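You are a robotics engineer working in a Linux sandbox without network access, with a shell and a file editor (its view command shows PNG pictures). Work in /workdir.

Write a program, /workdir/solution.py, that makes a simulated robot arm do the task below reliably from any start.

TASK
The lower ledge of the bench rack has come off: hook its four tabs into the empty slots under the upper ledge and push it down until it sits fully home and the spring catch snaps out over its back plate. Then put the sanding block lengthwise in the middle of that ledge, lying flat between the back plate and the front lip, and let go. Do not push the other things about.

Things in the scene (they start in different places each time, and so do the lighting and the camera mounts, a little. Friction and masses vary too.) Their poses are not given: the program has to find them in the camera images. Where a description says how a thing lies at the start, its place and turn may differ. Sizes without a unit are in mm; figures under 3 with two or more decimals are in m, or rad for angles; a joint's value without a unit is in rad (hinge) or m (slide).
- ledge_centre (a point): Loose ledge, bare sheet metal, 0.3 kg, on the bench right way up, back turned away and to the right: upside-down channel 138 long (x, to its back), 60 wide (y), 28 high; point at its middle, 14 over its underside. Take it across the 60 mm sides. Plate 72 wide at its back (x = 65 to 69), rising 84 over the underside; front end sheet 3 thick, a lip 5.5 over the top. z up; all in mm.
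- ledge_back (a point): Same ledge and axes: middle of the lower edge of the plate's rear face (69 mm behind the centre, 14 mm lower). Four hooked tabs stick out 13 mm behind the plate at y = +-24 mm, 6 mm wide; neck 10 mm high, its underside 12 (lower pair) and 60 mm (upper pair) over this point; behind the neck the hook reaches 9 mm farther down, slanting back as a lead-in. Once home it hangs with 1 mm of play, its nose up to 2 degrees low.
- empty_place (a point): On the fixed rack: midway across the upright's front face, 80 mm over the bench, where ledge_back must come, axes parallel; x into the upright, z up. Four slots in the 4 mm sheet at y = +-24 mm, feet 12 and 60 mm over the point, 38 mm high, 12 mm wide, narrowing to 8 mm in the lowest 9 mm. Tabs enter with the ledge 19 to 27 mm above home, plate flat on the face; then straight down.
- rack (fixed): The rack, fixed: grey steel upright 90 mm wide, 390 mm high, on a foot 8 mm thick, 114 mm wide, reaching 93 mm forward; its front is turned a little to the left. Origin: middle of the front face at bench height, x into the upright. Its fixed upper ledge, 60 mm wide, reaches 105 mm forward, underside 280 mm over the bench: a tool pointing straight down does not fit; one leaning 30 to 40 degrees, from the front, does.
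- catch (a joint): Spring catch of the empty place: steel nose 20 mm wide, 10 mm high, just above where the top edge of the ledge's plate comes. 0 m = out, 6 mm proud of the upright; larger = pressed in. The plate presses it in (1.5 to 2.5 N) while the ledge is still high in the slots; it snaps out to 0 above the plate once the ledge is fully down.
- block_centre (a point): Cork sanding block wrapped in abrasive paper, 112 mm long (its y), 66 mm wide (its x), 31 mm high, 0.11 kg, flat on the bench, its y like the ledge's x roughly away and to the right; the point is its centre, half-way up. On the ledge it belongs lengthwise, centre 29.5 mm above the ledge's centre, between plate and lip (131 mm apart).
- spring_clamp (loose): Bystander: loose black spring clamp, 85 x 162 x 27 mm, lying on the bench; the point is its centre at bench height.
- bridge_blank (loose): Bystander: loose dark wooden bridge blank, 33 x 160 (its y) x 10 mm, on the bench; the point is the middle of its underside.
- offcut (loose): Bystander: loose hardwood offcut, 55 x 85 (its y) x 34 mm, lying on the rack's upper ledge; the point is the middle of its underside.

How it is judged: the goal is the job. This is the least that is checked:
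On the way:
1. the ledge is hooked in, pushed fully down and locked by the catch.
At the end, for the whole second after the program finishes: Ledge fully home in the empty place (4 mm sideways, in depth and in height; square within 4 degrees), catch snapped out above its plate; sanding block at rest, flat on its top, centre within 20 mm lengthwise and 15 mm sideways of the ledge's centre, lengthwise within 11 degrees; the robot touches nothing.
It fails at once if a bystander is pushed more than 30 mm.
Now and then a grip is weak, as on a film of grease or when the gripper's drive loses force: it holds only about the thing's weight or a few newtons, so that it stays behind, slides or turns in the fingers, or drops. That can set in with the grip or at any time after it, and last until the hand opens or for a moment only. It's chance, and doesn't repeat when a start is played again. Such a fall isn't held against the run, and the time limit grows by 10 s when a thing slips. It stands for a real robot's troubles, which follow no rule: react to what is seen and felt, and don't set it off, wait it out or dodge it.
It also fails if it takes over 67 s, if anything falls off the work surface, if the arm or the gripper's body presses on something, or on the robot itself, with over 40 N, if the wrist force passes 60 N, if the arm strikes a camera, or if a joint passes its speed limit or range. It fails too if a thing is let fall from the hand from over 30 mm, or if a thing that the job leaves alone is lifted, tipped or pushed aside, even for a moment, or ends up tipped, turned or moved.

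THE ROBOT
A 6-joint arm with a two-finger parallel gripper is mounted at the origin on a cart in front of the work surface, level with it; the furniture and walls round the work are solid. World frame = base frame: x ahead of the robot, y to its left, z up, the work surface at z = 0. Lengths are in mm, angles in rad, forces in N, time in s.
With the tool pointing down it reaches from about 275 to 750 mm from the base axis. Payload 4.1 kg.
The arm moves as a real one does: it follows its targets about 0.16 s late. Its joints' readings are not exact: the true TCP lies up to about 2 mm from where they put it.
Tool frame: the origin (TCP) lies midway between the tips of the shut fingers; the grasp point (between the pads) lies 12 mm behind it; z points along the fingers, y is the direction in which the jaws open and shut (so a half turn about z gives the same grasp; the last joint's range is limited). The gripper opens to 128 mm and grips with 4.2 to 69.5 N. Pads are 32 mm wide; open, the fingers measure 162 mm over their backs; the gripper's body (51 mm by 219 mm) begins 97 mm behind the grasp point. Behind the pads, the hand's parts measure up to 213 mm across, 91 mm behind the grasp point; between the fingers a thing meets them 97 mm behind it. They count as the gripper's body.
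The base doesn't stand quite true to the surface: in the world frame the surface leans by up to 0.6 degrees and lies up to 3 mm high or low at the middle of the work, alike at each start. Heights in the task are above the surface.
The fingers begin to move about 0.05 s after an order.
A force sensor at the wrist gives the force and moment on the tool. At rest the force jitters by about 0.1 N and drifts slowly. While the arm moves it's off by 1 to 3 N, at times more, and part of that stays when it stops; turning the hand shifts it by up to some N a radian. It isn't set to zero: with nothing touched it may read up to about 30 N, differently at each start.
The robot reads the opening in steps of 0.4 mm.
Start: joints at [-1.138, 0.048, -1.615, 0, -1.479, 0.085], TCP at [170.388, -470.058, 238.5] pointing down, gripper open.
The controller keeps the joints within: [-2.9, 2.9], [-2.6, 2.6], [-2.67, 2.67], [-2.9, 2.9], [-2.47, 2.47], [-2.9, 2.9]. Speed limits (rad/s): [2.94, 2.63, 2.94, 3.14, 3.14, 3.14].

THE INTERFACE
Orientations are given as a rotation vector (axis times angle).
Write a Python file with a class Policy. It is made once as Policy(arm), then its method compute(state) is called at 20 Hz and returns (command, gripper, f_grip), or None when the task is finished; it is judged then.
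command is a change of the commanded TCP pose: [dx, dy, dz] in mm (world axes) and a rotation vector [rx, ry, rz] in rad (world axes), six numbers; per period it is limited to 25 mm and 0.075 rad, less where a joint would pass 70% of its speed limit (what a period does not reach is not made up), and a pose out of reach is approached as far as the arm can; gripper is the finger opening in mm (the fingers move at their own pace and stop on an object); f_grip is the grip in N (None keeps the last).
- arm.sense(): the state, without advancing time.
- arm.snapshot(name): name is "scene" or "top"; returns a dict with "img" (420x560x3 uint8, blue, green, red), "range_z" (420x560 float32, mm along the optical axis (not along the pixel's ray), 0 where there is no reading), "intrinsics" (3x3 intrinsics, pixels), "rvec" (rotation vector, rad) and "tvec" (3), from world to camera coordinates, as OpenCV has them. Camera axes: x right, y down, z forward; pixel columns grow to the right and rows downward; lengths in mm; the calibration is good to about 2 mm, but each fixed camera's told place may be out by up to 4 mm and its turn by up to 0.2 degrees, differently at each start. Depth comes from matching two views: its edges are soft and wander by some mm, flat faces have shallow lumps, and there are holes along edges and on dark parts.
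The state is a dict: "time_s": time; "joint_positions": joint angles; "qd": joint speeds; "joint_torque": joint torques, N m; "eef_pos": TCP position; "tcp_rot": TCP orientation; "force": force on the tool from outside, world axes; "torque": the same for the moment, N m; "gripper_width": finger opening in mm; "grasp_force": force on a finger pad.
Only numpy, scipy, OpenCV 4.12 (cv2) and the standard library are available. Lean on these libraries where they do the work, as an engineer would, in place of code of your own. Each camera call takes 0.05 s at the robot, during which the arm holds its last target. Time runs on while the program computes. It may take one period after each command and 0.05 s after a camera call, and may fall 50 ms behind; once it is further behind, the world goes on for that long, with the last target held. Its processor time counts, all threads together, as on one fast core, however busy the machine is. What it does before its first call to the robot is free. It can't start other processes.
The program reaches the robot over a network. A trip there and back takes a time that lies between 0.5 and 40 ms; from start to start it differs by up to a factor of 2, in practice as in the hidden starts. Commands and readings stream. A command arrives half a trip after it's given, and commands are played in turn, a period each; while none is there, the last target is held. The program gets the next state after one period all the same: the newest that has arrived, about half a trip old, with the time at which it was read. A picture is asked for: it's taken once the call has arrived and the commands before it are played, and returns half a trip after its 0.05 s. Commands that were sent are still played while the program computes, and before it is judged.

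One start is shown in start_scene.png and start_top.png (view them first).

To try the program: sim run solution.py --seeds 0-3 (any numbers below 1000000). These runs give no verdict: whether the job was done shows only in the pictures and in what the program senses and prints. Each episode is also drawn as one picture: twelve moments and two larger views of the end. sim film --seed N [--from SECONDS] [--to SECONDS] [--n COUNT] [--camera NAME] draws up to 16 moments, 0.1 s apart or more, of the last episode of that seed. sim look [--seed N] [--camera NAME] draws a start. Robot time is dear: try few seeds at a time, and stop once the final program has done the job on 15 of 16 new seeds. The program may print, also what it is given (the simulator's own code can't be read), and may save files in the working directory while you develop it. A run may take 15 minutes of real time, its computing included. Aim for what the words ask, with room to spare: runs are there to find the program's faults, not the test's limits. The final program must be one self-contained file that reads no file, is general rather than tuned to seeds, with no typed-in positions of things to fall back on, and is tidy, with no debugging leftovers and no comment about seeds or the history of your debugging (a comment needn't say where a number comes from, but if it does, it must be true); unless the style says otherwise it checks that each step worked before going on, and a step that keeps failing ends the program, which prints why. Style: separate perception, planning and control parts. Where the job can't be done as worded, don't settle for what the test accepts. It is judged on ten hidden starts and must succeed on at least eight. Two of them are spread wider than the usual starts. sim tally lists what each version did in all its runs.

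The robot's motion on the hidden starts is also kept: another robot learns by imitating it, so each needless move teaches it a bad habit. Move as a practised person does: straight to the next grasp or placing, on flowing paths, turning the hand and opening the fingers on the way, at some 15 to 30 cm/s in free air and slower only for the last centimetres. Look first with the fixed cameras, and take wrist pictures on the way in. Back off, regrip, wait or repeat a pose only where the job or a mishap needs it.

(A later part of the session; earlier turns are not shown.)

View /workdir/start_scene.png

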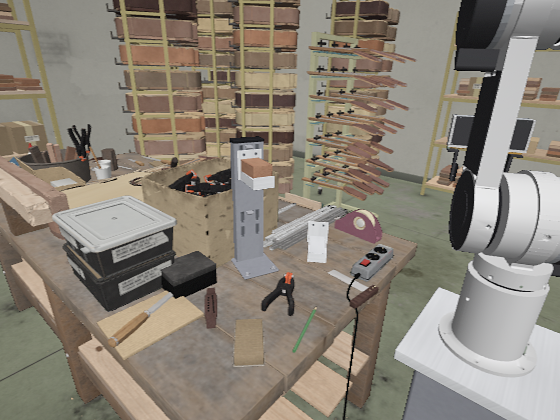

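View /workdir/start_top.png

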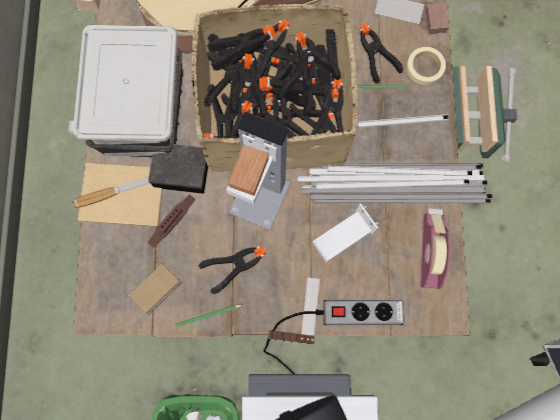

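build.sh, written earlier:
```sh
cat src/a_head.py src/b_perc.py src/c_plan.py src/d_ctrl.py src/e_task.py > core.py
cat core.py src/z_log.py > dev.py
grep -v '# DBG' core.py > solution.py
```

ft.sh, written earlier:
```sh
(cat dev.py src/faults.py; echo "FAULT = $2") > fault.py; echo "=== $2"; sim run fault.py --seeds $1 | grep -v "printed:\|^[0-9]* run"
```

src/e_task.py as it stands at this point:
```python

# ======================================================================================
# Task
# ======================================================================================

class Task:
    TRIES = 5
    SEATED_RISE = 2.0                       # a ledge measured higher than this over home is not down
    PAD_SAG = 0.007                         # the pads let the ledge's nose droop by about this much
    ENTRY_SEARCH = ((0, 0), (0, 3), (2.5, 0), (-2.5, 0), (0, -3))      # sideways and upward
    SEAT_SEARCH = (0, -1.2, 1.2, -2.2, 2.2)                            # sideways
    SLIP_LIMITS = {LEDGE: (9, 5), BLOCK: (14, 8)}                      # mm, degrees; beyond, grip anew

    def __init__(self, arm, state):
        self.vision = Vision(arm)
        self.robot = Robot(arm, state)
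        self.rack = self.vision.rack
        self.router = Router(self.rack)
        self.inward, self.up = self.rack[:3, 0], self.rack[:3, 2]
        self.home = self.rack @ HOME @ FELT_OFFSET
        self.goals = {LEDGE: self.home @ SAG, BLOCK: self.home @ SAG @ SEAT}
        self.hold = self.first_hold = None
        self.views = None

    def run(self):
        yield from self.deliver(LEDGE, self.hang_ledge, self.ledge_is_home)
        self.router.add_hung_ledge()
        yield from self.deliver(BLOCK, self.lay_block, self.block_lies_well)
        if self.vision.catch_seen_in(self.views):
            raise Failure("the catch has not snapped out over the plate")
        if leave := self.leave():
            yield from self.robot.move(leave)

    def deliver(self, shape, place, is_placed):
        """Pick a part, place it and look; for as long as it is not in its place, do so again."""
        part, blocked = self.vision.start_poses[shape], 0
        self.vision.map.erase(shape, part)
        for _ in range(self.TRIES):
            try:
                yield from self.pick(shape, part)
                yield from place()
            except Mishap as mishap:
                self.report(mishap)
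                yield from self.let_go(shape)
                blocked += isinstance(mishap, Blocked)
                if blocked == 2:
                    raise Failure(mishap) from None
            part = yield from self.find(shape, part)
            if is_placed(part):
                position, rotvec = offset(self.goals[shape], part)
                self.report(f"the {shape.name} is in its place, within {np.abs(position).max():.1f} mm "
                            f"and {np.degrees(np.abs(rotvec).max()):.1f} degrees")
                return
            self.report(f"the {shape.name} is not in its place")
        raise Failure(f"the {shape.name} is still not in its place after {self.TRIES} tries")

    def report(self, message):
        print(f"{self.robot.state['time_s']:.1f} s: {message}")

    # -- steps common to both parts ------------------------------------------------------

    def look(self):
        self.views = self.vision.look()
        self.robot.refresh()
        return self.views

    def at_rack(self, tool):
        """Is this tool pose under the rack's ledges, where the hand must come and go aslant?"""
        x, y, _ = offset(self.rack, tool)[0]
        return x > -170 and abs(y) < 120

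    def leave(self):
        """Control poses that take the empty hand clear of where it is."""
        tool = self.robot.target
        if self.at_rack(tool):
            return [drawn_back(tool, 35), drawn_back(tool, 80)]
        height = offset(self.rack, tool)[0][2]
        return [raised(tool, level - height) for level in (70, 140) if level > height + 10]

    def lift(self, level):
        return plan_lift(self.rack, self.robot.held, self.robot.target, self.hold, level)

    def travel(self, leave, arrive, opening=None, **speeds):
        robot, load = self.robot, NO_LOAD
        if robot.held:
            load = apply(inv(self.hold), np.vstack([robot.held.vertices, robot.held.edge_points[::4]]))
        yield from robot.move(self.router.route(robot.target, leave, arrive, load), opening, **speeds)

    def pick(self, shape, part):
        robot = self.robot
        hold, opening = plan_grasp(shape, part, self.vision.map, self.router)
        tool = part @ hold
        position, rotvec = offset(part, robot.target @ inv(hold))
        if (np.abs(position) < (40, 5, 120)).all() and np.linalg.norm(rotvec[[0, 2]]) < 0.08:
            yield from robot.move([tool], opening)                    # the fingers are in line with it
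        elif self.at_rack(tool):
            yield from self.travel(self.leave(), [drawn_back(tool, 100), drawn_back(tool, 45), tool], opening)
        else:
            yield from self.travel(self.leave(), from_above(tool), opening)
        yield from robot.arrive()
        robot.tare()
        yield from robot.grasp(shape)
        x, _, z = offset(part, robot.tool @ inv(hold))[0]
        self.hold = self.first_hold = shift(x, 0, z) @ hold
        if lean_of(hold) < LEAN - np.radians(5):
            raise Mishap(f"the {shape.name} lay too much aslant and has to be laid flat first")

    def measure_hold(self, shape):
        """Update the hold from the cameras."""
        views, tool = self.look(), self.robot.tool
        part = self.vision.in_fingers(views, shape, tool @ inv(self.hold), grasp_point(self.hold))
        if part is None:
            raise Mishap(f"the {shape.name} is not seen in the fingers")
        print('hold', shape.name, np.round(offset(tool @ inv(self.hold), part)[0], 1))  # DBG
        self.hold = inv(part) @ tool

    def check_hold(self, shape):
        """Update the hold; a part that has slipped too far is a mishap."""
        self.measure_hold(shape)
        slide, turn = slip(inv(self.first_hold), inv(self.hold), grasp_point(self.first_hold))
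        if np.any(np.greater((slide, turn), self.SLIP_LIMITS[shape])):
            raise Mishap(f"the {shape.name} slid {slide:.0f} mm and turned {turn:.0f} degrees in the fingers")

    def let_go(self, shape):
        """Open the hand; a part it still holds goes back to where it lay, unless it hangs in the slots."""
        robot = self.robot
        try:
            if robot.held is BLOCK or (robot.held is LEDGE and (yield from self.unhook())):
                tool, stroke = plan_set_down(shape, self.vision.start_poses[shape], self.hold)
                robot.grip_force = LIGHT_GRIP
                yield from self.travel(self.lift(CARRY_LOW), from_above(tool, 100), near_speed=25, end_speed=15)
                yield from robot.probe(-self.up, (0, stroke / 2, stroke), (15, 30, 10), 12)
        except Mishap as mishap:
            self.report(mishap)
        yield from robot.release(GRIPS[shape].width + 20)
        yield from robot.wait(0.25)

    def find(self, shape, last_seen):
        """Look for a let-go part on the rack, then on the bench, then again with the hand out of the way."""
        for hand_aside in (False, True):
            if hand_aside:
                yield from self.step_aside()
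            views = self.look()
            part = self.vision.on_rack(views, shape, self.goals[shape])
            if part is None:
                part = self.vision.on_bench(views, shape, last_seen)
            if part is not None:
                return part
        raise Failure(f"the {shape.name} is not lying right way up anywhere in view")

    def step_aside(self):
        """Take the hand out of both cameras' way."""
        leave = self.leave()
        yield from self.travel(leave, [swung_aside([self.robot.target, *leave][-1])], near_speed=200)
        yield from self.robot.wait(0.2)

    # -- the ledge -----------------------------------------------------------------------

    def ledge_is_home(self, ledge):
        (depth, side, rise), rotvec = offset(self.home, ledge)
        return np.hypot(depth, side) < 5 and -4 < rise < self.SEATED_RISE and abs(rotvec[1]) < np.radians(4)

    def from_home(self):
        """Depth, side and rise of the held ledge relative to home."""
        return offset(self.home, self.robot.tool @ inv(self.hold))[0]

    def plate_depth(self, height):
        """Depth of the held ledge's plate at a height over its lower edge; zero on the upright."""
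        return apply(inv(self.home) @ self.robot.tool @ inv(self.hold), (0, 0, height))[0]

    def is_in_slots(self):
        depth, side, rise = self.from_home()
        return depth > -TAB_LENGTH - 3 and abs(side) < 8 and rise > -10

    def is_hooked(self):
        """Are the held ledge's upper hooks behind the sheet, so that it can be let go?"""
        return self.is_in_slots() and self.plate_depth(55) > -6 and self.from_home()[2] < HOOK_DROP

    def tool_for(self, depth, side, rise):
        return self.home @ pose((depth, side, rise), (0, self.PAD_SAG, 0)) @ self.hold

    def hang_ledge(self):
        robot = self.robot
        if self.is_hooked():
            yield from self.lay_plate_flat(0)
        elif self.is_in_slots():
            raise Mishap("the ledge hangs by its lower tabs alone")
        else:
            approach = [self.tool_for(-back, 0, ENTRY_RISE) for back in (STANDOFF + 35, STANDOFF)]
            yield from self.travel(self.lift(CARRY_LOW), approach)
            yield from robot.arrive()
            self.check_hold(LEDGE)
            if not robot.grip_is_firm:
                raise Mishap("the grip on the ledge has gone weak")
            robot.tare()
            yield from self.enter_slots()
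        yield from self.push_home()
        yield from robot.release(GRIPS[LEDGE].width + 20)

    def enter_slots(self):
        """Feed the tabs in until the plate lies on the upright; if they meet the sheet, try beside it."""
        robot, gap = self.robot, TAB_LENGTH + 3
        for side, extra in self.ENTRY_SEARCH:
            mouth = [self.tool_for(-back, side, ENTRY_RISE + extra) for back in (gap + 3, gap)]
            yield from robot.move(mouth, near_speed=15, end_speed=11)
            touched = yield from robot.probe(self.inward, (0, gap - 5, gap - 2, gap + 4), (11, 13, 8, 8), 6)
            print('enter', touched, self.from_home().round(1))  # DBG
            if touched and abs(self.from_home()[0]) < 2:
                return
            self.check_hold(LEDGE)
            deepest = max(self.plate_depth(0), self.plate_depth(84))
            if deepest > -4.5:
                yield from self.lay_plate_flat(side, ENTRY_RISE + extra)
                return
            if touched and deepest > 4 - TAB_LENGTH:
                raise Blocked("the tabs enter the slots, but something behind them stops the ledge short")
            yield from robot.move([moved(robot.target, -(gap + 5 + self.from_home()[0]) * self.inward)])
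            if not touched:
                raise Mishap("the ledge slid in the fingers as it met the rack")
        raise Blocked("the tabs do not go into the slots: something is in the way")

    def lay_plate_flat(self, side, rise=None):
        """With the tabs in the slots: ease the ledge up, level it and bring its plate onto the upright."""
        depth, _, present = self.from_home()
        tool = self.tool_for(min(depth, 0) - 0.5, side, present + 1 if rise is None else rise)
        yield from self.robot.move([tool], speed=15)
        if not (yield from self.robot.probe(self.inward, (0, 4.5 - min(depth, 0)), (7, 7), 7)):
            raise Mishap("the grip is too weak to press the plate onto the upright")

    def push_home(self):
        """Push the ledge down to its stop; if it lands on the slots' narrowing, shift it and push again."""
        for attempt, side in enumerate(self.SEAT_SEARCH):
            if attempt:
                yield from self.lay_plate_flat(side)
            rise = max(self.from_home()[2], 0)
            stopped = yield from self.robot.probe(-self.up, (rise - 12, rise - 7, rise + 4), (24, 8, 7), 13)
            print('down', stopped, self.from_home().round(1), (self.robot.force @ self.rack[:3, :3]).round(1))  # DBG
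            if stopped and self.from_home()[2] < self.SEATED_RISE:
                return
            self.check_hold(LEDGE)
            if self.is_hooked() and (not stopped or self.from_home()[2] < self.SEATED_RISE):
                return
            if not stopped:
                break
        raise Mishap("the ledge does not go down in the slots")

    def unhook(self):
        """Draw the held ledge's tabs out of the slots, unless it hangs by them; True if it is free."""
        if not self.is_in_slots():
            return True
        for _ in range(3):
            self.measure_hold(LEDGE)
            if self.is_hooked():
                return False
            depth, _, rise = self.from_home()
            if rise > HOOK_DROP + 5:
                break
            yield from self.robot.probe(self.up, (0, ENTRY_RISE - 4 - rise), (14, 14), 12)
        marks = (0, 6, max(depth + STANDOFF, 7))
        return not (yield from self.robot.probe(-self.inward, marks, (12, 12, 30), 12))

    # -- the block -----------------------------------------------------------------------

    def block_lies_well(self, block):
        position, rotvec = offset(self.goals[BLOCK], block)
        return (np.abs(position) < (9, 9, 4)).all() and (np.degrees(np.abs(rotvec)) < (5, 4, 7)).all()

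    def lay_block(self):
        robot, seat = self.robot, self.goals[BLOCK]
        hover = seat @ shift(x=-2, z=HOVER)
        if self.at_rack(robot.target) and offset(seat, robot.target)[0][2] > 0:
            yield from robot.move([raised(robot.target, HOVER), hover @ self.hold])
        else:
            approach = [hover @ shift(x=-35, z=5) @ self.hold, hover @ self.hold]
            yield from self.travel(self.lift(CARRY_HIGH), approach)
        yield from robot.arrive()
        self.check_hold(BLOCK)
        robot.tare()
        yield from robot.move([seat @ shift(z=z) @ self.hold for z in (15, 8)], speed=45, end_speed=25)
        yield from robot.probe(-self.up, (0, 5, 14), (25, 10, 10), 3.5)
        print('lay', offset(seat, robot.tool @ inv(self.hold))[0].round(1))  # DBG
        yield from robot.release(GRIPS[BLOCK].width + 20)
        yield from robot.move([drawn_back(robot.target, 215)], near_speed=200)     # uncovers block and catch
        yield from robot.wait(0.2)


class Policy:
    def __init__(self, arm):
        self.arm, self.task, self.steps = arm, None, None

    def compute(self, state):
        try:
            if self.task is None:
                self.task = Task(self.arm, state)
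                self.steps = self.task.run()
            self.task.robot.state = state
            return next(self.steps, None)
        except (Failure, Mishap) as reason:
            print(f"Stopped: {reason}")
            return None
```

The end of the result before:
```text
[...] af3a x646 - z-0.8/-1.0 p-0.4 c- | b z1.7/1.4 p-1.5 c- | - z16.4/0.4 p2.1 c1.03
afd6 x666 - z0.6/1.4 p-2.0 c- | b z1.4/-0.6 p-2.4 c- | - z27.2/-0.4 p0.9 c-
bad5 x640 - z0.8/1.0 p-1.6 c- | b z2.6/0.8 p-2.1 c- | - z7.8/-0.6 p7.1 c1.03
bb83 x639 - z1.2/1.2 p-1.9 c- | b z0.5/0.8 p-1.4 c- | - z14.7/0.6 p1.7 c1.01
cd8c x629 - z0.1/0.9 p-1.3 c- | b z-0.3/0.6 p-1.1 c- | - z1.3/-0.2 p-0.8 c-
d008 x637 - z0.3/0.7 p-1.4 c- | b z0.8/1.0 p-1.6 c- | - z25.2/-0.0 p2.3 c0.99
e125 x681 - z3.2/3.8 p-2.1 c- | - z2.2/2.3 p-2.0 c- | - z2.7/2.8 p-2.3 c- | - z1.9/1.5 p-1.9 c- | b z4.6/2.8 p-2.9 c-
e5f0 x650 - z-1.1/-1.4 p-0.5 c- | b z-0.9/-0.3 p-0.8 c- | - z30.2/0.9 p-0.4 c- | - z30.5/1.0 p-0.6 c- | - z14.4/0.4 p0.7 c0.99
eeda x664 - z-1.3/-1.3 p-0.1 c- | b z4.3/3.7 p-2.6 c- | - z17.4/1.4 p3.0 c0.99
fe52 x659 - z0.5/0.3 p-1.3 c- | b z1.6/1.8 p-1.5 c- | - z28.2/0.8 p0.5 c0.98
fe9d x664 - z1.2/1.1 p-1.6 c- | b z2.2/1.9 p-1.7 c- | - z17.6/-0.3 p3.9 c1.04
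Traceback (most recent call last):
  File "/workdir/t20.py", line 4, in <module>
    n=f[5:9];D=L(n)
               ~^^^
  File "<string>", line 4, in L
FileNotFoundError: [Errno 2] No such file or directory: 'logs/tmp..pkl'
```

```bash
cd /workdir && rm -f logs/tmp*.pkl && python3 - <<'E'
def sub(f,a,b):
    s=open(f).read(); assert s.count(a)==1,(f,a,s.count(a)); open(f,'w').write(s.replace(a,b))
e='src/e_task.py'
sub(e,"self.hold = self.first_hold = None\n","self.hold = self.first_hold = np.eye(4)\n        self.push_forces = itertools.chain((13, 18), itertools.repeat(22))     # firmer if it takes more pushes\n")
sub(e,"""        tool = part @ hold
        position, rotvec = offset(part, robot.target""","""        if self.at_rack(part @ hold):       # allow for the cameras' sideways error, as last measured here
            hold = shift(y=grasp_point(self.hold)[1]) @ hold
        tool = part @ hold
        position, rotvec = offset(part, robot.target""")
sub(e,"""        (depth, side, rise), rotvec = offset(self.home, ledge)
        return np.hypot(depth, side) < 5 and -4 < rise < self.SEATED_RISE and abs(rotvec[1]) < np.radians(4)
""","""        middle = shift(x=GRIPS[LEDGE].x)    # its height is seen more exactly here than at the plate
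        (depth, side, rise), rotvec = offset(self.goals[LEDGE] @ middle, ledge @ middle)
        return np.hypot(depth, side) < 5 and -4 < rise < self.SEATED_RISE and abs(rotvec[1]) < np.radians(2)
""")
sub(e,"""            stopped = yield from self.robot.probe(-self.up, (rise - 12, rise - 7, rise + 4), (24, 8, 7), 13)
""","""            force = next(self.push_forces)
            marks = (rise - 12, rise - 7, rise + force / ARM_STIFFNESS)
            stopped = yield from self.robot.probe(-self.up, marks, (24, 8, 7), force)
""")
sub(e,"    SLIP_LIMITS =","    ARM_STIFFNESS = 3.0                     # N/mm, at the least\n    SLIP_LIMITS =")
sub(e,"force / ARM_STIFFNESS","force / self.ARM_STIFFNESS")
E
sed -n 1,28p src/e_task.py; sh build.sh; cat ft.sh; cat src/faults.py; sim run dev.py --seeds 101
```

```text

# ======================================================================================
# Task
# ======================================================================================

class Task:
    TRIES = 5
    SEATED_RISE = 2.0                       # a ledge measured higher than this over home is not down
    PAD_SAG = 0.007                         # the pads let the ledge's nose droop by about this much
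    ENTRY_SEARCH = ((0, 0), (0, 3), (2.5, 0), (-2.5, 0), (0, -3))      # sideways and upward
    SEAT_SEARCH = (0, -1.2, 1.2, -2.2, 2.2)                            # sideways
    ARM_STIFFNESS = 3.0                     # N/mm, at the least
    SLIP_LIMITS = {LEDGE: (9, 5), BLOCK: (14, 8)}                      # mm, degrees; beyond, grip anew

    def __init__(self, arm, state):
        self.vision = Vision(arm)
        self.robot = Robot(arm, state)
        self.rack = self.vision.rack
        self.router = Router(self.rack)
        self.inward, self.up = self.rack[:3, 0], self.rack[:3, 2]
        self.home = self.rack @ HOME @ FELT_OFFSET
        self.goals = {LEDGE: self.home @ SAG, BLOCK: self.home @ SAG @ SEAT}
        self.hold = self.first_hold = np.eye(4)
        self.push_forces = itertools.chain((13, 18), itertools.repeat(22))     # firmer if it takes more pushes
        self.views = None

    def run(self):
        yield from self.deliver(LEDGE, self.hang_ledge, self.ledge_is_home)
(cat dev.py src/faults.py; echo "FAULT = $2") > fault.py; echo "=== $2"; sim run fault.py --seeds $1 | grep -v "printed:\|^[0-9]* run"

def since(s, st, name):
    r = s.task.robot
    if r.held and r.held.name == name: s.flag.setdefault(name, st['time_s'])
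    return st['time_s'] - s.flag.get(name, 1e9)
def drop(name, t0, dur=.5):
    def f(s, st, r):
        return (r[0], 76., r[2]) if t0 <= since(s, st, name) < t0 + dur else r
    return f
def weak(name, t0, t1):
    def f(s, st, r):
        return (r[0], r[1], 4.2) if t0 <= since(s, st, name) < t1 else r
    return f
def both(*fs):
    def f(s, st, r):
        for g in fs: r = g(s, st, r)
        return r
    return f
def offcentre(x):
    g = GRIPS[LEDGE]; GRIPS[LEDGE] = g._replace(x=x)
    def f(s, st, r):
        if since(s, st, 'ledge') > 0: GRIPS[LEDGE] = g
        return r
    return f
def misaim(y, z=0):
    def f(s, st, r):
        if 'aim' not in s.flag: s.flag['aim'] = 1; s.task.home = s.task.home @ shift(0, y, z)
        return r
    return f
seed 101: ran (21.67 s, 0.64 s of it while the program computed)
  peaks (forces smoothed over 0.04 s; joint_speed as a share of its limit): {'wrist_N': 15.63, 'joint_speed': 0.36}
  printed:
    {'ledge': (array([174, 456]), array([181, 479])), 'block': (array([ 50, 377]), array([ 93, 407])), 'rack': (array([164, 352]), array([192, 355]))}
    locate ledge [ 66 254] [ 69 268] [2.556 3.793 0.558] [-0.001 -0.    -0.001]
    hold ledge [3.6 3.5 0.1]
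    enter True [-3.5 -0.5 22.8]
    locate ledge [ 62 240] [ 62 250] [-1.241  0.468  1.091] [-0.002 -0.018  0.   ]
    hold ledge [-1.5  0.2 -0.5]
    down True [-3.5 -0.3  1.5] [ 2.4 -8.1 16.5]
    onrack ledge [ 72 245] [ 73 255] [-0.9 -1.3  1.9] [-0.  -0.5 -0. ]
    11.2 s: the ledge is in its place, within 1.9 mm and 0.5 degrees
    locate block [ 39 217] [ 45 234] [0.111 4.606 0.935] [-0.001  0.029 -0.001]
    hold block [1.2 5.1 1.4]
    lay [ 0.   0.1 -4.7]
    onrack block [ 72 312] [ 80 329] [-1.8 -1.4  1.3] [-1.7 -3.3  1.5]
    20.3 s: the block is in its place, within 1.8 mm and 3.3 degrees
    catch 187.75555 188.53334
    log e125 [array([487., 258.]), array([ 542., -138.])]
seed 101 drawn, picture: /workdir/pics/film_55_101.png
1 run
```

```bash
cd /workdir && python3 an.py e125 17.6 19.6 1
```

```text
17.62 [-70.3  -0.4  27.1] [-70.3  -0.4  29.7] [-0.  -1.3  0. ] [0. 0. 0.] [0. 0. 0.] 64.0 16 block
17.68 [-70.3  -0.4  26.6] [-70.2  -0.3  29.2] [-0.  -1.3  0. ] [0.3 0.1 0.3] [-0.  -0.4 -0.1] 64.0 16 block
17.73 [-70.3  -0.4  26.1] [-70.2  -0.3  28.7] [-0.  -1.3  0. ] [-0.5 -0.2  2.2] [-0.7 -2.5 -0.3] 64.0 16 block
17.77 [-70.3  -0.4  25.6] [-70.1  -0.2  28.5] [ 0.  -1.3  0. ] [-0.3 -0.5  3.2] [-1.2 -2.9 -0.6] 64.0 16 block
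17.82 [-70.3  -0.4  25.1] [-70.   -0.1  28.2] [ 0.  -1.3  0. ] [-0.3 -0.4  3.3] [-1.4 -3.2 -0.7] 64.0 16 block
17.88 [-70.3  -0.4  24.6] [-70.   -0.1  27.7] [ 0.  -1.3  0. ] [-0.5 -0.8  2.8] [-1.4 -3.2 -0.7] 64.0 16 block
17.93 [-70.3  -0.4  24.1] [-70.1  -0.1  27.1] [ 0.  -1.3  0. ] [-0.7 -0.7  3. ] [-1.2 -3.3 -0.6] 64.0 16 block
17.98 [-70.3  -0.4  23.6] [-70.1  -0.1  26.5] [ 0.  -1.3  0. ] [-0.4 -0.5  2.7] [-0.8 -3.3 -0.1] 64.0 16 block
18.02 [-70.3  -0.4  23.1] [-70.1  -0.1  25.9] [ 0.  -1.3  0. ] [-0.1 -0.4  3.1] [-0.4 -3.1  0.3] 64.0 16 block
18.07 [-70.3  -0.4  22.6] [-70.2  -0.1  25.2] [ 0.  -1.3  0. ] [-0.  -0.1  2.6] [ 0.  -3.2  0.4] 64.0 16 block
18.12 [-70.3  -0.4  22.1] [-70.2  -0.2  24.7] [ 0.  -1.3  0. ] [-0.3  0.2  2.8] [ 0.3 -3.2  0.6] 64.0 16 block
18.18 [-70.3  -0.4  21.6] [-70.2  -0.2  24.1] [ 0.  -1.3  0. ] [-0.6  0.3  2.9] [ 0.4 -3.1  0.5] 64.0 16 block
18.23 [-70.3  -0.4  21.1] [-70.2  -0.3  23.5] [ 0.  -1.3  0. ] [-0.5  0.2  2.8] [ 0.3 -3.2  0.6] 64.0 16 block
18.27 [-70.3  -0.4  20.6] [-70.2  -0.3  23. ] [ 0.  -1.3  0. ] [-0.7  0.2  3. ] [ 0.2 -3.3  0.5] 64.0 16 block
18.32 [-70.3  -0.4  20.1] [-70.2  -0.3  22.5] [ 0.  -1.3  0. ] [-0.5  0.4  3.1] [ 0.1 -3.3  0.6] 64.0 16 block
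18.38 [-70.3  -0.4  19.6] [-70.2  -0.4  22. ] [ 0.  -1.3  0. ] [-0.4  0.   3.1] [ 0.2 -3.2  0.5] 64.0 16 block
18.43 [-70.3  -0.4  19.3] [-70.3  -0.4  21.5] [ 0.  -1.3  0. ] [-0.7  0.3  3.3] [ 0.2 -3.3  0.4] 64.0 16 block
18.48 [-70.3  -0.4  19.3] [-70.3  -0.4  21. ] [ 0.  -1.3  0. ] [-0.9  0.   2.9] [ 0.2 -3.1  0.4] 64.0 16 block
18.52 [-70.3  -0.4  21. ] [-70.1  -0.4  20.6] [-0.  -1.3  0. ] [-1.7 -0.3  7.6] [-0.3 -9.  -0.1] 64.0 22 block
18.57 [-70.3  -0.4  21. ] [-70.   -0.3  20.5] [-0.  -1.3  0. ] [-2.  -0.9  9. ] [ -1.3 -10.8  -0.8] 64.0 22 None
18.62 [-70.3  -0.4  21. ] [-69.9  -0.3  20.5] [-0.  -1.4  0. ] [-2.4 -0.6 10.1] [ -0.6 -12.5  -0.5] 64.0 22 None
18.68 [-70.3  -0.4  21. ] [-70.   -0.5  20.3] [-0.  -1.3  0. ] [-0.1 -1.2  0.5] [-0.6 -1.1 -0.7] 66.2 0 None
18.73 [-70.3  -0.4  21. ] [-70.1  -0.5  20.1] [-0.  -1.3  0. ] [-0.1 -0.9  1.1] [-0.2 -1.5 -0.4] 74.0 0 None
18.77 [-70.9  -0.4  21.8] [-70.2  -0.6  20. ] [-0.1 -1.3  0. ] [-0.1 -0.7  1.2] [-0.1 -1.6 -0.2] 81.0 0 None
18.82 [-72.4  -0.4  23.7] [-70.3  -0.5  20.1] [-0.  -1.3  0. ] [-0.1 -0.5  1.5] [ 0.2 -1.7 -0.1] 83.6 0 None
18.88 [-75.1  -0.4  27. ] [-70.3  -0.7  20.2] [-0.1 -1.3  0. ] [-0.2 -0.4  1.3] [ 0.1 -1.8 -0. ] 84.4 0 None
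18.93 [-78.9  -0.4  31.6] [-70.4  -1.   20.5] [-0.1 -1.3 -0. ] [ 0.5 -0.3  1.1] [ 0.1 -1.9 -0.1] 84.7 0 None
18.98 [-83.7  -0.4  37.5] [-70.8  -1.6  21.2] [-0.1 -1.2 -0.1] [1.  0.2 0.6] [-0.  -1.7 -0. ] 85.1 0 None
19.02 [-89.6  -0.4  44.7] [-72.1  -2.1  22.6] [-0.2 -1.2 -0.1] [ 1.1 -0.3  0.8] [ 0.  -1.7 -0.2] 85.1 0 None
19.07 [-96.6  -0.4  53.2] [-74.4  -2.4  25.3] [-0.2 -1.2 -0.1] [ 0.8 -0.2  0.4] [ 0.  -1.7 -0.1] 85.1 0 None
19.12 [-104.7   -0.4   63.1] [-77.8  -2.4  29.3] [-0.2 -1.2 -0.2] [ 1.5 -1.4  0.3] [ 0.2 -1.5 -0. ] 85.1 0 None
19.18 [-113.1   -0.4   73.4] [-82.4  -2.2  35. ] [-0.2 -1.2 -0.1] [ 0.1 -0.1  0.1] [ 0.1 -1.8 -0.2] 85.1 0 None
19.23 [-121.5   -0.4   83.6] [-88.1  -2.   42.1] [-0.2 -1.2 -0.1] [ 1.1 -1.3  0.8] [ 0.3 -1.6  0. ] 85.1 0 None
19.27 [-130.    -0.4   93.9] [-94.7  -2.   50.3] [-0.2 -1.3 -0.1] [ 1.3 -1.3  0.7] [ 0.1 -1.8 -0.1] 85.1 0 None
19.32 [-138.4   -0.4  104.2] [-102.2   -1.9   59.6] [-0.2 -1.3 -0.1] [1.  0.1 0.7] [ 0.1 -1.7 -0.1] 85.1 0 None
19.38 [-146.8   -0.4  114.5] [-110.2   -1.6   69.8] [-0.1 -1.3 -0.1] [0.3 0.1 1.1] [-0.  -1.9 -0.2] 85.1 0 None
19.43 [-155.2   -0.4  124.8] [-118.4   -1.1   80.5] [-0.  -1.3 -0. ] [ 0.2 -0.4  1. ] [ 0.1 -1.6  0. ] 85.1 0 None
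19.48 [-163.6   -0.4  135.1] [-126.7   -0.6   91.3] [ 0.1 -1.4 -0. ] [-0.4 -0.8  1.3] [ 0.1 -1.7 -0. ] 85.1 0 None
19.52 [-172.1   -0.4  145.4] [-135.2   -0.3  102. ] [ 0.1 -1.4 -0. ] [ 0.1 -0.8  2.3] [-0.  -1.8  0. ] 85.1 0 None
19.57 [-180.1   -0.4  155.2] [-143.6   -0.1  112.6] [ 0.2 -1.4  0. ] [-0.   0.3  1.8] [ 0.2 -1.8 -0. ] 85.1 0 None
```

```bash
cd /workdir && sed -i 's|ARM_STIFFNESS = 3.0                     # N/mm, at the least|ARM_STIFFNESS = 3.0                     # N/mm, on the soft side; sets how far a push may overshoot|' src/e_task.py && sh build.sh && sh ft.sh 6 "both(misaim(1.7),drop('ledge',4.0,0.6))" | cut -c1-150; sh ft.sh 8 "misaim(-2.0)" | cut -c1-150
```

```text
=== both(misaim(1.7),drop('ledge',4.0,0.6))
seed 6: ran (41.78 s, 1.29 s of it while the program computed)
  peaks (forces smoothed over 0.04 s; joint_speed as a share of its limit): {'wrist_N': 31.07, 'joint_speed': 0.37}
    locate ledge [ 69 261] [ 71 278] [1.258 3.536 2.187] [-0.    -0.004 -0.   ]
    hold ledge [1.3 3.3 1.7]
    enter True [-1.6  0.1 22.9]
    9.9 s: the ledge slipped out of the fingers
    onrack ledge [ 72 276] [ 76 287] [-2.7  0.5  5.1] [  0.8 -36.3   1. ]
    10.6 s: the ledge is not in its place
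    11.8 s: the ledge lay too much aslant and has to be laid flat first
    locate ledge [ 50 207] [ 56 228] [1.625 1.512 0.243] [-0.    -0.003  0.   ]
    hold ledge [1.  1.5 0. ]
    locate ledge [ 47 213] [ 57 230] [-0.408  0.002  1.744] [-0.   -0.02  0.  ]
    hold ledge [-0.5  0.  -0.4]
    onrack ledge [ 3 91] [ 21 115] [ 44.6  12.  -91. ] [ 6.9 -5.2 -0.3]
    search ledge [ 28 155] [ 86 265] [394.914 332.099   9.656] [-0.324  0.076 -2.503]
    onrack ledge [27 97] [ 81 264] [ 41.6 -17.1 -14.4] [ -8.8 -40.8  -3.3]
    search ledge [155 465] [161 481] [4.53052e+02 3.34314e+02 2.00000e-02] [-0.004  0.003 -0.863]
    21.1 s: the ledge is not in its place
    locate ledge [ 68 269] [ 70 277] [1.59  3.532 3.039] [-0.001 -0.013 -0.   ]
    hold ledge [1.  3.4 2. ]
    enter True [-2.1  0.  22.8]
    locate ledge [ 62 241] [ 63 252] [0.402 0.529 0.722] [-0.001 -0.006  0.   ]
    hold ledge [0.3 0.4 0.1]
    down True [-1.9 -0.   6.3] [-23.4  -5.5  22.3]
    locate ledge [ 58 254] [ 59 261] [ 1.086 -0.016  0.551] [ 0.   -0.02  0.  ]
    hold ledge [ 0.6 -0.2 -0.9]
    down True [-1.4 -1.1 -0.3] [-21.3  -7.2  25.9]
    onrack ledge [ 77 257] [ 78 274] [-1.7  1.3  1.3] [-0.  0. -0.]
    32.1 s: the ledge is in its place, within 1.7 mm and 0.0 degrees
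    locate block [ 47 239] [ 50 253] [0.892 3.5   0.004] [-0.001  0.033  0.001]
    hold block [1.2 3.3 0.1]
    lay [0.3 0.2 0.4]
    onrack block [ 65 315] [ 83 329] [0.  0.6 0.8] [1.1 1.5 1.9]
    40.4 s: the block is in its place, within 0.8 mm and 1.9 degrees
    catch 187.57777 184.55556
    log 9c8d [array([460., 327.]), array([538., -95.])]
seed 6 drawn, picture: /workdir/pics/film_56_6.png
=== misaim(-2.0)
seed 8: ran (21.33 s, 0.37 s of it while the program computed)
  peaks (forces smoothed over 0.04 s; joint_speed as a share of its limit): {'wrist_N': 37.22, 'joint_speed': 0.39}
    locate ledge [ 66 271] [ 75 279] [-1.237 -0.456 -1.271] [-0.001 -0.003 -0.002]
    hold ledge [ 0.1 -0.5 -1.9]
    enter True [ 0.1  0.  22.9]
    down True [-0.3  0.5  3.7] [-21.1  -1.3  15.2]
    locate ledge [ 66 243] [ 67 252] [-0.734  0.11   1.963] [-0.    -0.02  -0.003]
    hold ledge [-0.9  0.4  0.6]
    down True [-1.3  0.8  4. ] [-24.    1.9  22.8]
    locate ledge [ 70 244] [ 70 251] [ 0.943 -0.232  1.884] [-0.001 -0.027 -0.004]
    hold ledge [0.7 0.2 0.4]
    down True [-0.7  1.8 -1.5] [-27.7  -0.6  26.3]
    onrack ledge [ 72 250] [ 72 256] [-1.2 -1.1 -0.6] [-0.   0.7 -0.1]
    13.1 s: the ledge is in its place, within 1.2 mm and 0.7 degrees
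    locate block [ 42 230] [ 43 242] [0.672 0.231 1.384] [-0.001  0.002  0.001]
    hold block [0.5 0.3 1.2]
    lay [0.3 0.4 1.2]
    onrack block [ 70 322] [ 90 332] [-0.5 -2.2  0.3] [-1.9  1.4  1.3]
    20.0 s: the block is in its place, within 2.2 mm and 1.9 degrees
    catch 190.13333 191.6
    log eeda [array([ 565., -222.]), array([482., 287.])]
seed 8 drawn, picture: /workdir/pics/film_57_8.png
```

```bash
cd /workdir && md5sum solution.py && sim run solution.py --seeds 104-107 && sim run solution.py --seeds 108-111
```

```text
c246ddbc1d59d21881c31151fdc73d30  solution.py
seed 104: ran (20.31 s, 0.47 s of it while the program computed)
  peaks (forces smoothed over 0.04 s; joint_speed as a share of its limit): {'wrist_N': 27.46, 'joint_speed': 0.37}
  printed:
    11.0 s: the ledge is in its place, within 1.6 mm and 0.1 degrees
    19.0 s: the block is in its place, within 0.8 mm and 0.7 degrees
seed 105: ran (18.76 s, 0.32 s of it while the program computed)
  peaks (forces smoothed over 0.04 s; joint_speed as a share of its limit): {'wrist_N': 28.49, 'joint_speed': 0.38}
  printed:
    10.3 s: the ledge is in its place, within 1.4 mm and 0.3 degrees
    17.5 s: the block is in its place, within 2.8 mm and 1.4 degrees
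seed 106: ran (21.43 s, 0.53 s of it while the program computed)
  peaks (forces smoothed over 0.04 s; joint_speed as a share of its limit): {'wrist_N': 25.36, 'joint_speed': 0.37}
  printed:
    11.6 s: the ledge is in its place, within 0.8 mm and 0.2 degrees
    20.1 s: the block is in its place, within 1.2 mm and 2.2 degrees
seed 107: ran (20.09 s, 0.37 s of it while the program computed)
  peaks (forces smoothed over 0.04 s; joint_speed as a share of its limit): {'wrist_N': 27.83, 'joint_speed': 0.36}
  printed:
    11.1 s: the ledge is in its place, within 0.7 mm and 0.1 degrees
    18.8 s: the block is in its place, within 1.3 mm and 1.9 degrees
seed 104 drawn, picture: /workdir/pics/film_61_104.png
seed 105 drawn, picture: /workdir/pics/film_61_105.png
seed 106 drawn, picture: /workdir/pics/film_61_106.png
seed 107 drawn, picture: /workdir/pics/film_61_107.png
4 run
seed 108: ran (24.03 s, 0.82 s of it while the program computed)
  peaks (forces smoothed over 0.04 s; joint_speed as a share of its limit): {'wrist_N': 30.02, 'joint_speed': 0.36}
  printed:
    11.3 s: the ledge is in its place, within 1.1 mm and 0.1 degrees
    14.7 s: the block slipped out of the fingers
    15.5 s: the block is not in its place
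    22.7 s: the block is in its place, within 1.4 mm and 1.5 degrees
seed 109: ran (20.86 s, 0.51 s of it while the program computed)
  peaks (forces smoothed over 0.04 s; joint_speed as a share of its limit): {'wrist_N': 22.68, 'joint_speed': 0.38}
  printed:
    11.0 s: the ledge is in its place, within 1.4 mm and 0.4 degrees
    19.6 s: the block is in its place, within 0.5 mm and 1.6 degrees
seed 110: ran (18.67 s, 0.43 s of it while the program computed)
  peaks (forces smoothed over 0.04 s; joint_speed as a share of its limit): {'wrist_N': 22.02, 'joint_speed': 0.38}
  printed:
    10.6 s: the ledge is in its place, within 0.9 mm and 0.5 degrees
    17.4 s: the block is in its place, within 1.6 mm and 2.3 degrees
seed 111: ran (21.13 s, 0.64 s of it while the program computed)
  peaks (forces smoothed over 0.04 s; joint_speed as a share of its limit): {'wrist_N': 24.31, 'joint_speed': 0.37}
  printed:
    10.9 s: the ledge is in its place, within 0.3 mm and 0.1 degrees
    19.8 s: the block is in its place, within 3.4 mm and 0.5 degrees
seed 108 drawn, picture: /workdir/pics/film_65_108.png
seed 109 drawn, picture: /workdir/pics/film_65_109.png
seed 110 drawn, picture: /workdir/pics/film_65_110.png
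seed 111 drawn, picture: /workdir/pics/film_65_111.png
4 run
```

```bash
cd /workdir && sim run solution.py --seeds 112-115 && sim run solution.py --seeds 116-119
```

```text
seed 112: ran (22.12 s, 0.57 s of it while the program computed)
  peaks (forces smoothed over 0.04 s; joint_speed as a share of its limit): {'wrist_N': 11.72, 'joint_speed': 0.35}
  printed:
    12.2 s: the ledge is in its place, within 2.5 mm and 0.8 degrees
    20.8 s: the block is in its place, within 3.3 mm and 1.6 degrees
seed 113: ran (20.68 s, 0.59 s of it while the program computed)
  peaks (forces smoothed over 0.04 s; joint_speed as a share of its limit): {'wrist_N': 20.79, 'joint_speed': 0.35}
  printed:
    11.1 s: the ledge is in its place, within 1.3 mm and 0.2 degrees
    19.4 s: the block is in its place, within 1.2 mm and 2.5 degrees
seed 114: ran (21.05 s, 0.61 s of it while the program computed)
  peaks (forces smoothed over 0.04 s; joint_speed as a share of its limit): {'wrist_N': 22.59, 'joint_speed': 0.34}
  printed:
    11.4 s: the ledge is in its place, within 1.9 mm and 0.2 degrees
    19.7 s: the block is in its place, within 1.8 mm and 1.7 degrees
seed 115: ran (20.3 s, 0.61 s of it while the program computed)
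  peaks (forces smoothed over 0.04 s; joint_speed as a share of its limit): {'wrist_N': 22.73, 'joint_speed': 0.37}
  printed:
    10.6 s: the ledge is in its place, within 1.2 mm and 0.2 degrees
    19.0 s: the block is in its place, within 0.6 mm and 1.5 degrees
seed 112 drawn, picture: /workdir/pics/film_69_112.png
seed 113 drawn, picture: /workdir/pics/film_69_113.png
seed 114 drawn, picture: /workdir/pics/film_69_114.png
seed 115 drawn, picture: /workdir/pics/film_69_115.png
4 run
seed 116: ran (18.9 s, 0.34 s of it while the program computed)
  peaks (forces smoothed over 0.04 s; joint_speed as a share of its limit): {'wrist_N': 15.23, 'joint_speed': 0.38}
  printed:
    10.3 s: the ledge is in its place, within 0.9 mm and 0.7 degrees
    17.6 s: the block is in its place, within 1.0 mm and 2.0 degrees
seed 117: ran (18.47 s, 0.33 s of it while the program computed)
  peaks (forces smoothed over 0.04 s; joint_speed as a share of its limit): {'wrist_N': 28.04, 'joint_speed': 0.42}
  printed:
    10.2 s: the ledge is in its place, within 0.4 mm and 0.4 degrees
    17.2 s: the block is in its place, within 1.1 mm and 3.1 degrees
seed 118: ran (20.75 s, 0.47 s of it while the program computed)
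  peaks (forces smoothed over 0.04 s; joint_speed as a share of its limit): {'wrist_N': 25.62, 'joint_speed': 0.36}
  printed:
    11.3 s: the ledge is in its place, within 1.5 mm and 0.4 degrees
    19.4 s: the block is in its place, within 1.3 mm and 1.2 degrees
seed 119: ran (24.73 s, 0.45 s of it while the program computed)
  peaks (forces smoothed over 0.04 s; joint_speed as a share of its limit): {'wrist_N': 19.86, 'joint_speed': 0.36}
  printed:
    5.3 s: the ledge slipped out of the fingers
    6.1 s: the ledge is not in its place
    10.4 s: the tabs enter the slots, but something behind them stops the ledge short
    15.0 s: the ledge is not in its place
    19.0 s: the tabs enter the slots, but something behind them stops the ledge short
    Stopped: the tabs enter the slots, but something behind them stops the ledge short
seed 116 drawn, picture: /workdir/pics/film_73_116.png
seed 117 drawn, picture: /workdir/pics/film_73_117.png
seed 118 drawn, picture: /workdir/pics/film_73_118.png
seed 119 drawn, picture: /workdir/pics/film_73_119.png
4 run
```

```bash
cd /workdir && python3 - <<'E'
import cv2,glob,numpy as np
t=[]
for s in range(104,120):
    im=cv2.imread(sorted(glob.glob(f'pics/film_*_{s}.png'))[-1])
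    c=cv2.resize(im[840:1030,760:960],None,fx=1.9,fy=1.9,interpolation=cv2.INTER_CUBIC)
    cv2.putText(c,str(s),(4,22),0,.8,(0,255,255),2);t.append(c)
cv2.imwrite('pics/ends.png',np.vstack([np.hstack(t[i:i+4]) for i in range(0,16,4)]))
E
sim tally | tail -15; md5sum solution.py
```

View /workdir/pics/ends.png

View /workdir/pics/film_73_119.png

```text
versions 1-14: 36 runs
version 15, fault.py: 1 runs, on seeds 15; peak wrist force 16 N, highest fall 10 mm, largest shift of a thing to be left alone 0 mm
version 16, fault.py: 1 runs, on seeds 10; peak wrist force 29 N, highest fall 36 mm, largest shift of a thing to be left alone 0 mm
version 17, fault.py: 1 runs, on seeds 15; peak wrist force 26 N, highest fall 0 mm, largest shift of a thing to be left alone 0 mm
version 18, fault.py: 1 runs, on seeds 16; peak wrist force 29 N, highest fall 17 mm, largest shift of a thing to be left alone 0 mm
version 19, fault.py: 1 runs, on seeds 17; peak wrist force 25 N, highest fall 0 mm, largest shift of a thing to be left alone 0 mm
version 20, dev.py: 8 runs, on seeds 20-27; peak wrist force 30 N, highest fall 0 mm, largest shift of a thing to be left alone 0 mm
version 21, solution.py: 4 runs, on seeds 100-103; peak wrist force 27 N, highest fall 0 mm, largest shift of a thing to be left alone 0 mm
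version 22, dev.py: 1 runs, on seeds 101; peak wrist force 29 N, highest fall 0 mm, largest shift of a thing to be left alone 0 mm
version 23, dev.py: 1 runs, on seeds 101; peak wrist force 16 N, highest fall 0 mm, largest shift of a thing to be left alone 0 mm
version 24, fault.py: 1 runs, on seeds 6; peak wrist force 31 N, highest fall 17 mm, largest shift of a thing to be left alone 0 mm
version 25, fault.py: 1 runs, on seeds 8; peak wrist force 37 N, highest fall 0 mm, largest shift of a thing to be left alone 0 mm
version 26, solution.py as it stands: 16 runs, on seeds 104-119; peak wrist force 30 N, highest fall 3 mm, largest shift of a thing to be left alone 0 mm
c246ddbc1d59d21881c31151fdc73d30  solution.py
```

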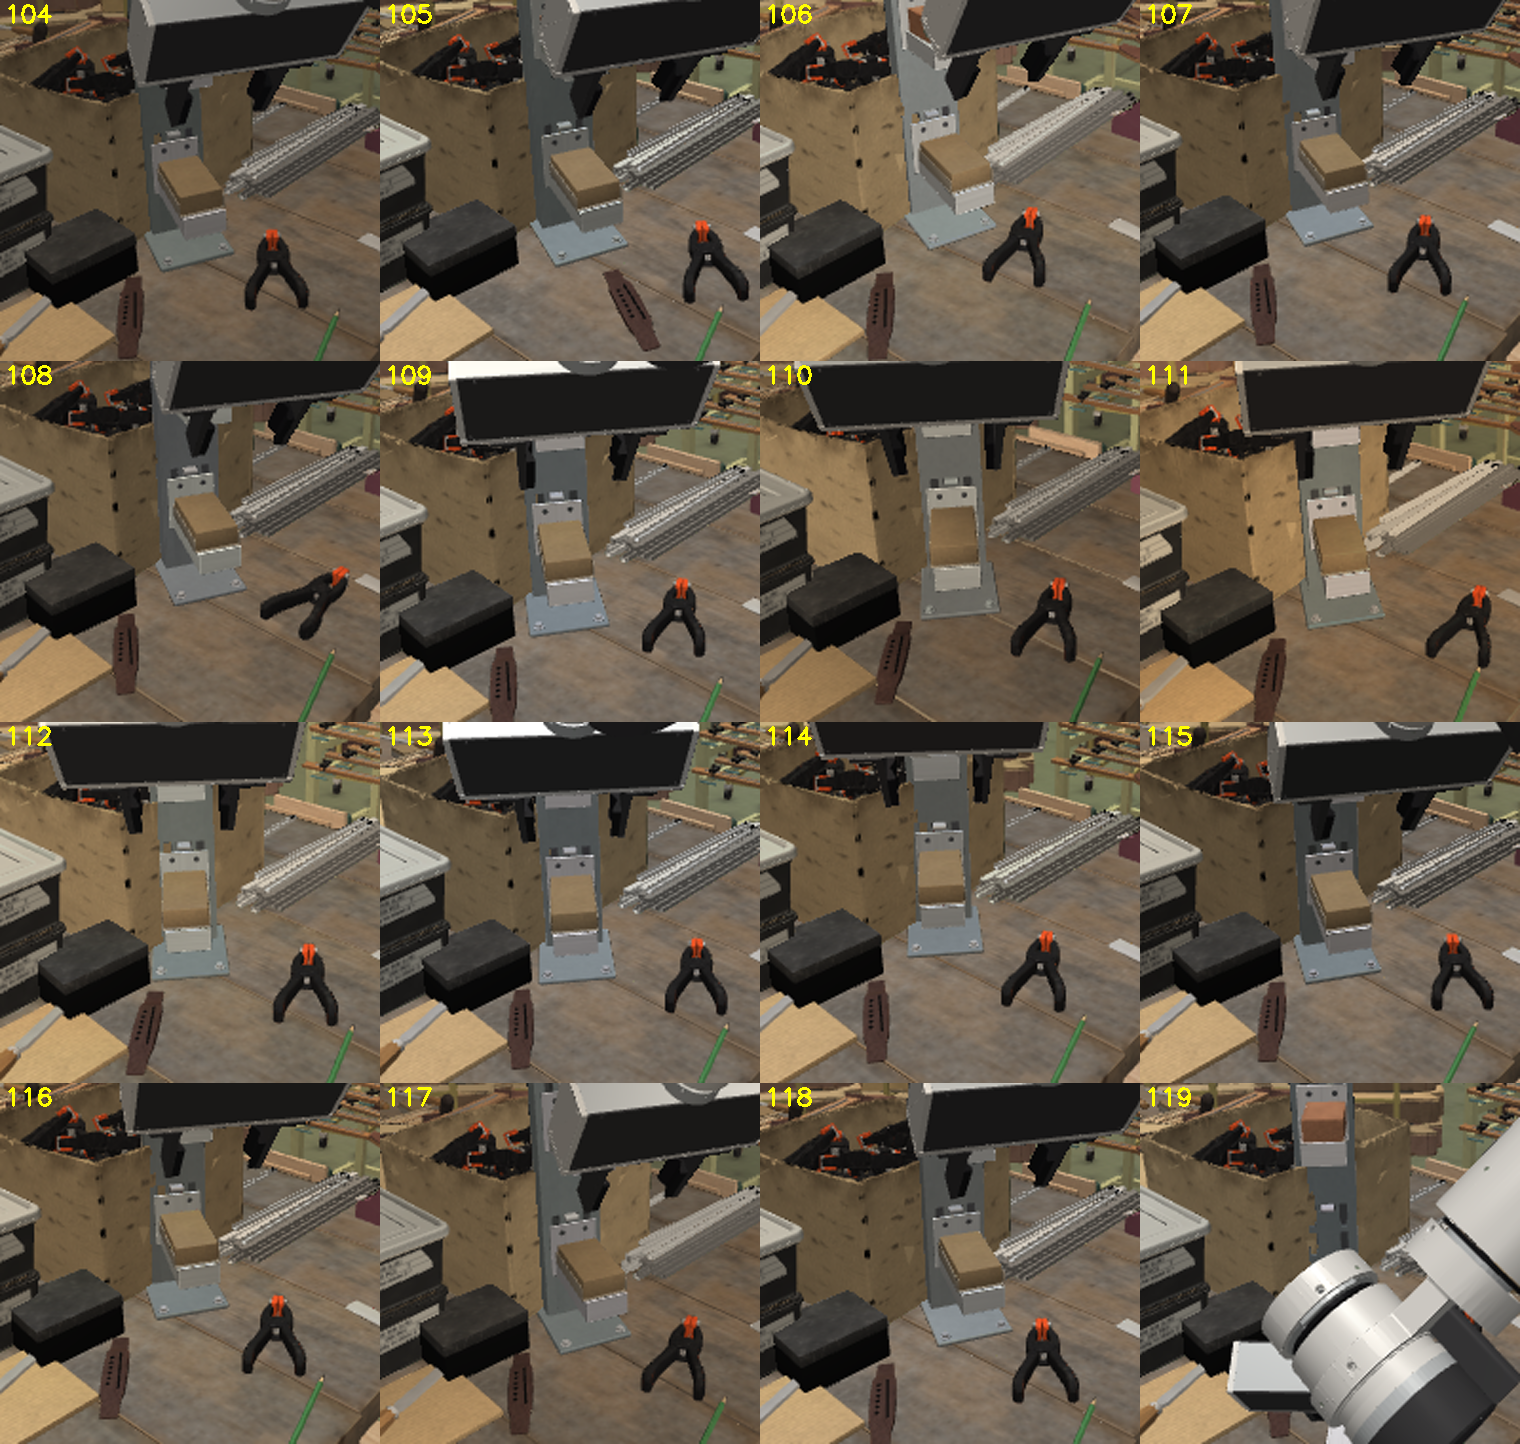

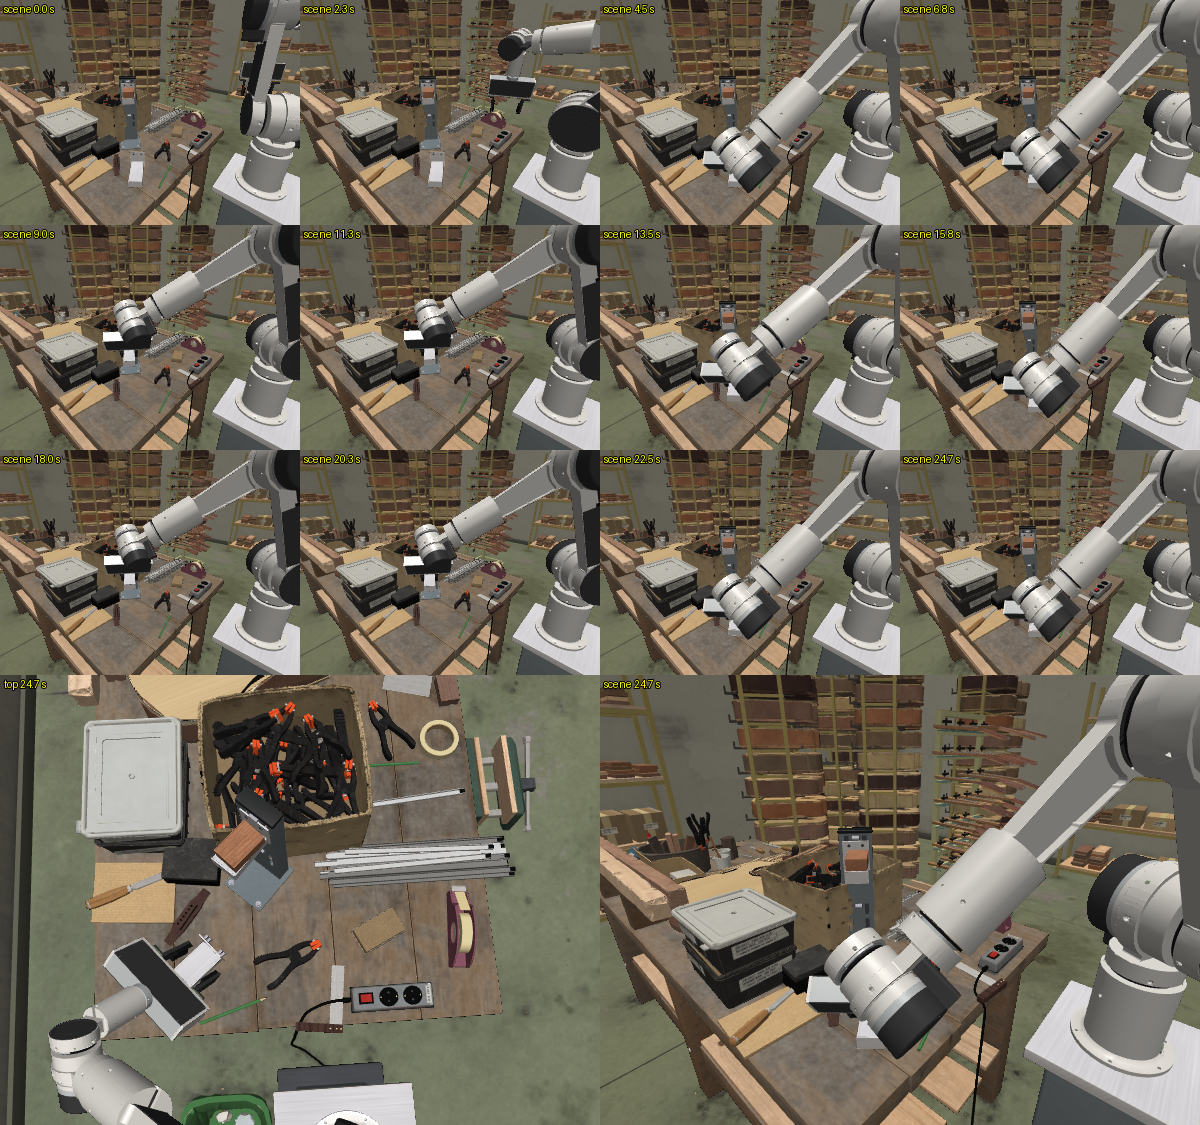

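```bash
cd /workdir && sim look --seed 119 --camera scene; f=$(ls -t pics/*.png *.png | head -1); echo $f; python3 -c "
import cv2,sys
im=cv2.imread('$f');print(im.shape);s=im.shape[1]/560
cv2.imwrite('pics/z.png',cv2.resize(im[int(170*s):int(290*s),int(190*s):int(300*s)],None,fx=7/s,fy=7/s,interpolation=cv2.INTER_CUBIC))"; python3 -m pyflakes solution.py; grep -n -i "dbg\|seed\|open(" solution.py; sim tally | head -20
```

View /workdir/pics/z.png

```text
picture: /workdir/pics/look_2.png
pics/look_2.png
(420, 560, 3)
versions 1-14: 36 runs
version 15, fault.py: 1 runs, on seeds 15; peak wrist force 16 N, highest fall 10 mm, largest shift of a thing to be left alone 0 mm
version 16, fault.py: 1 runs, on seeds 10; peak wrist force 29 N, highest fall 36 mm, largest shift of a thing to be left alone 0 mm
version 17, fault.py: 1 runs, on seeds 15; peak wrist force 26 N, highest fall 0 mm, largest shift of a thing to be left alone 0 mm
version 18, fault.py: 1 runs, on seeds 16; peak wrist force 29 N, highest fall 17 mm, largest shift of a thing to be left alone 0 mm
version 19, fault.py: 1 runs, on seeds 17; peak wrist force 25 N, highest fall 0 mm, largest shift of a thing to be left alone 0 mm
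version 20, dev.py: 8 runs, on seeds 20-27; peak wrist force 30 N, highest fall 0 mm, largest shift of a thing to be left alone 0 mm
version 21, solution.py: 4 runs, on seeds 100-103; peak wrist force 27 N, highest fall 0 mm, largest shift of a thing to be left alone 0 mm
version 22, dev.py: 1 runs, on seeds 101; peak wrist force 29 N, highest fall 0 mm, largest shift of a thing to be left alone 0 mm
version 23, dev.py: 1 runs, on seeds 101; peak wrist force 16 N, highest fall 0 mm, largest shift of a thing to be left alone 0 mm
version 24, fault.py: 1 runs, on seeds 6; peak wrist force 31 N, highest fall 17 mm, largest shift of a thing to be left alone 0 mm
version 25, fault.py: 1 runs, on seeds 8; peak wrist force 37 N, highest fall 0 mm, largest shift of a thing to be left alone 0 mm
version 26, solution.py as it stands: 16 runs, on seeds 104-119; peak wrist force 30 N, highest fall 3 mm, largest shift of a thing to be left alone 0 mm
```

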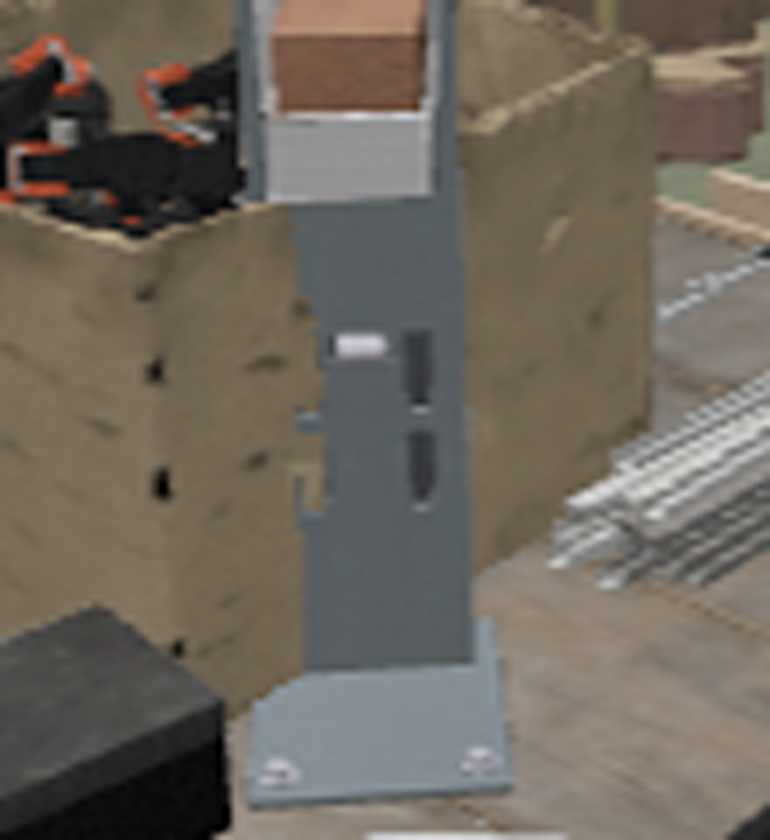

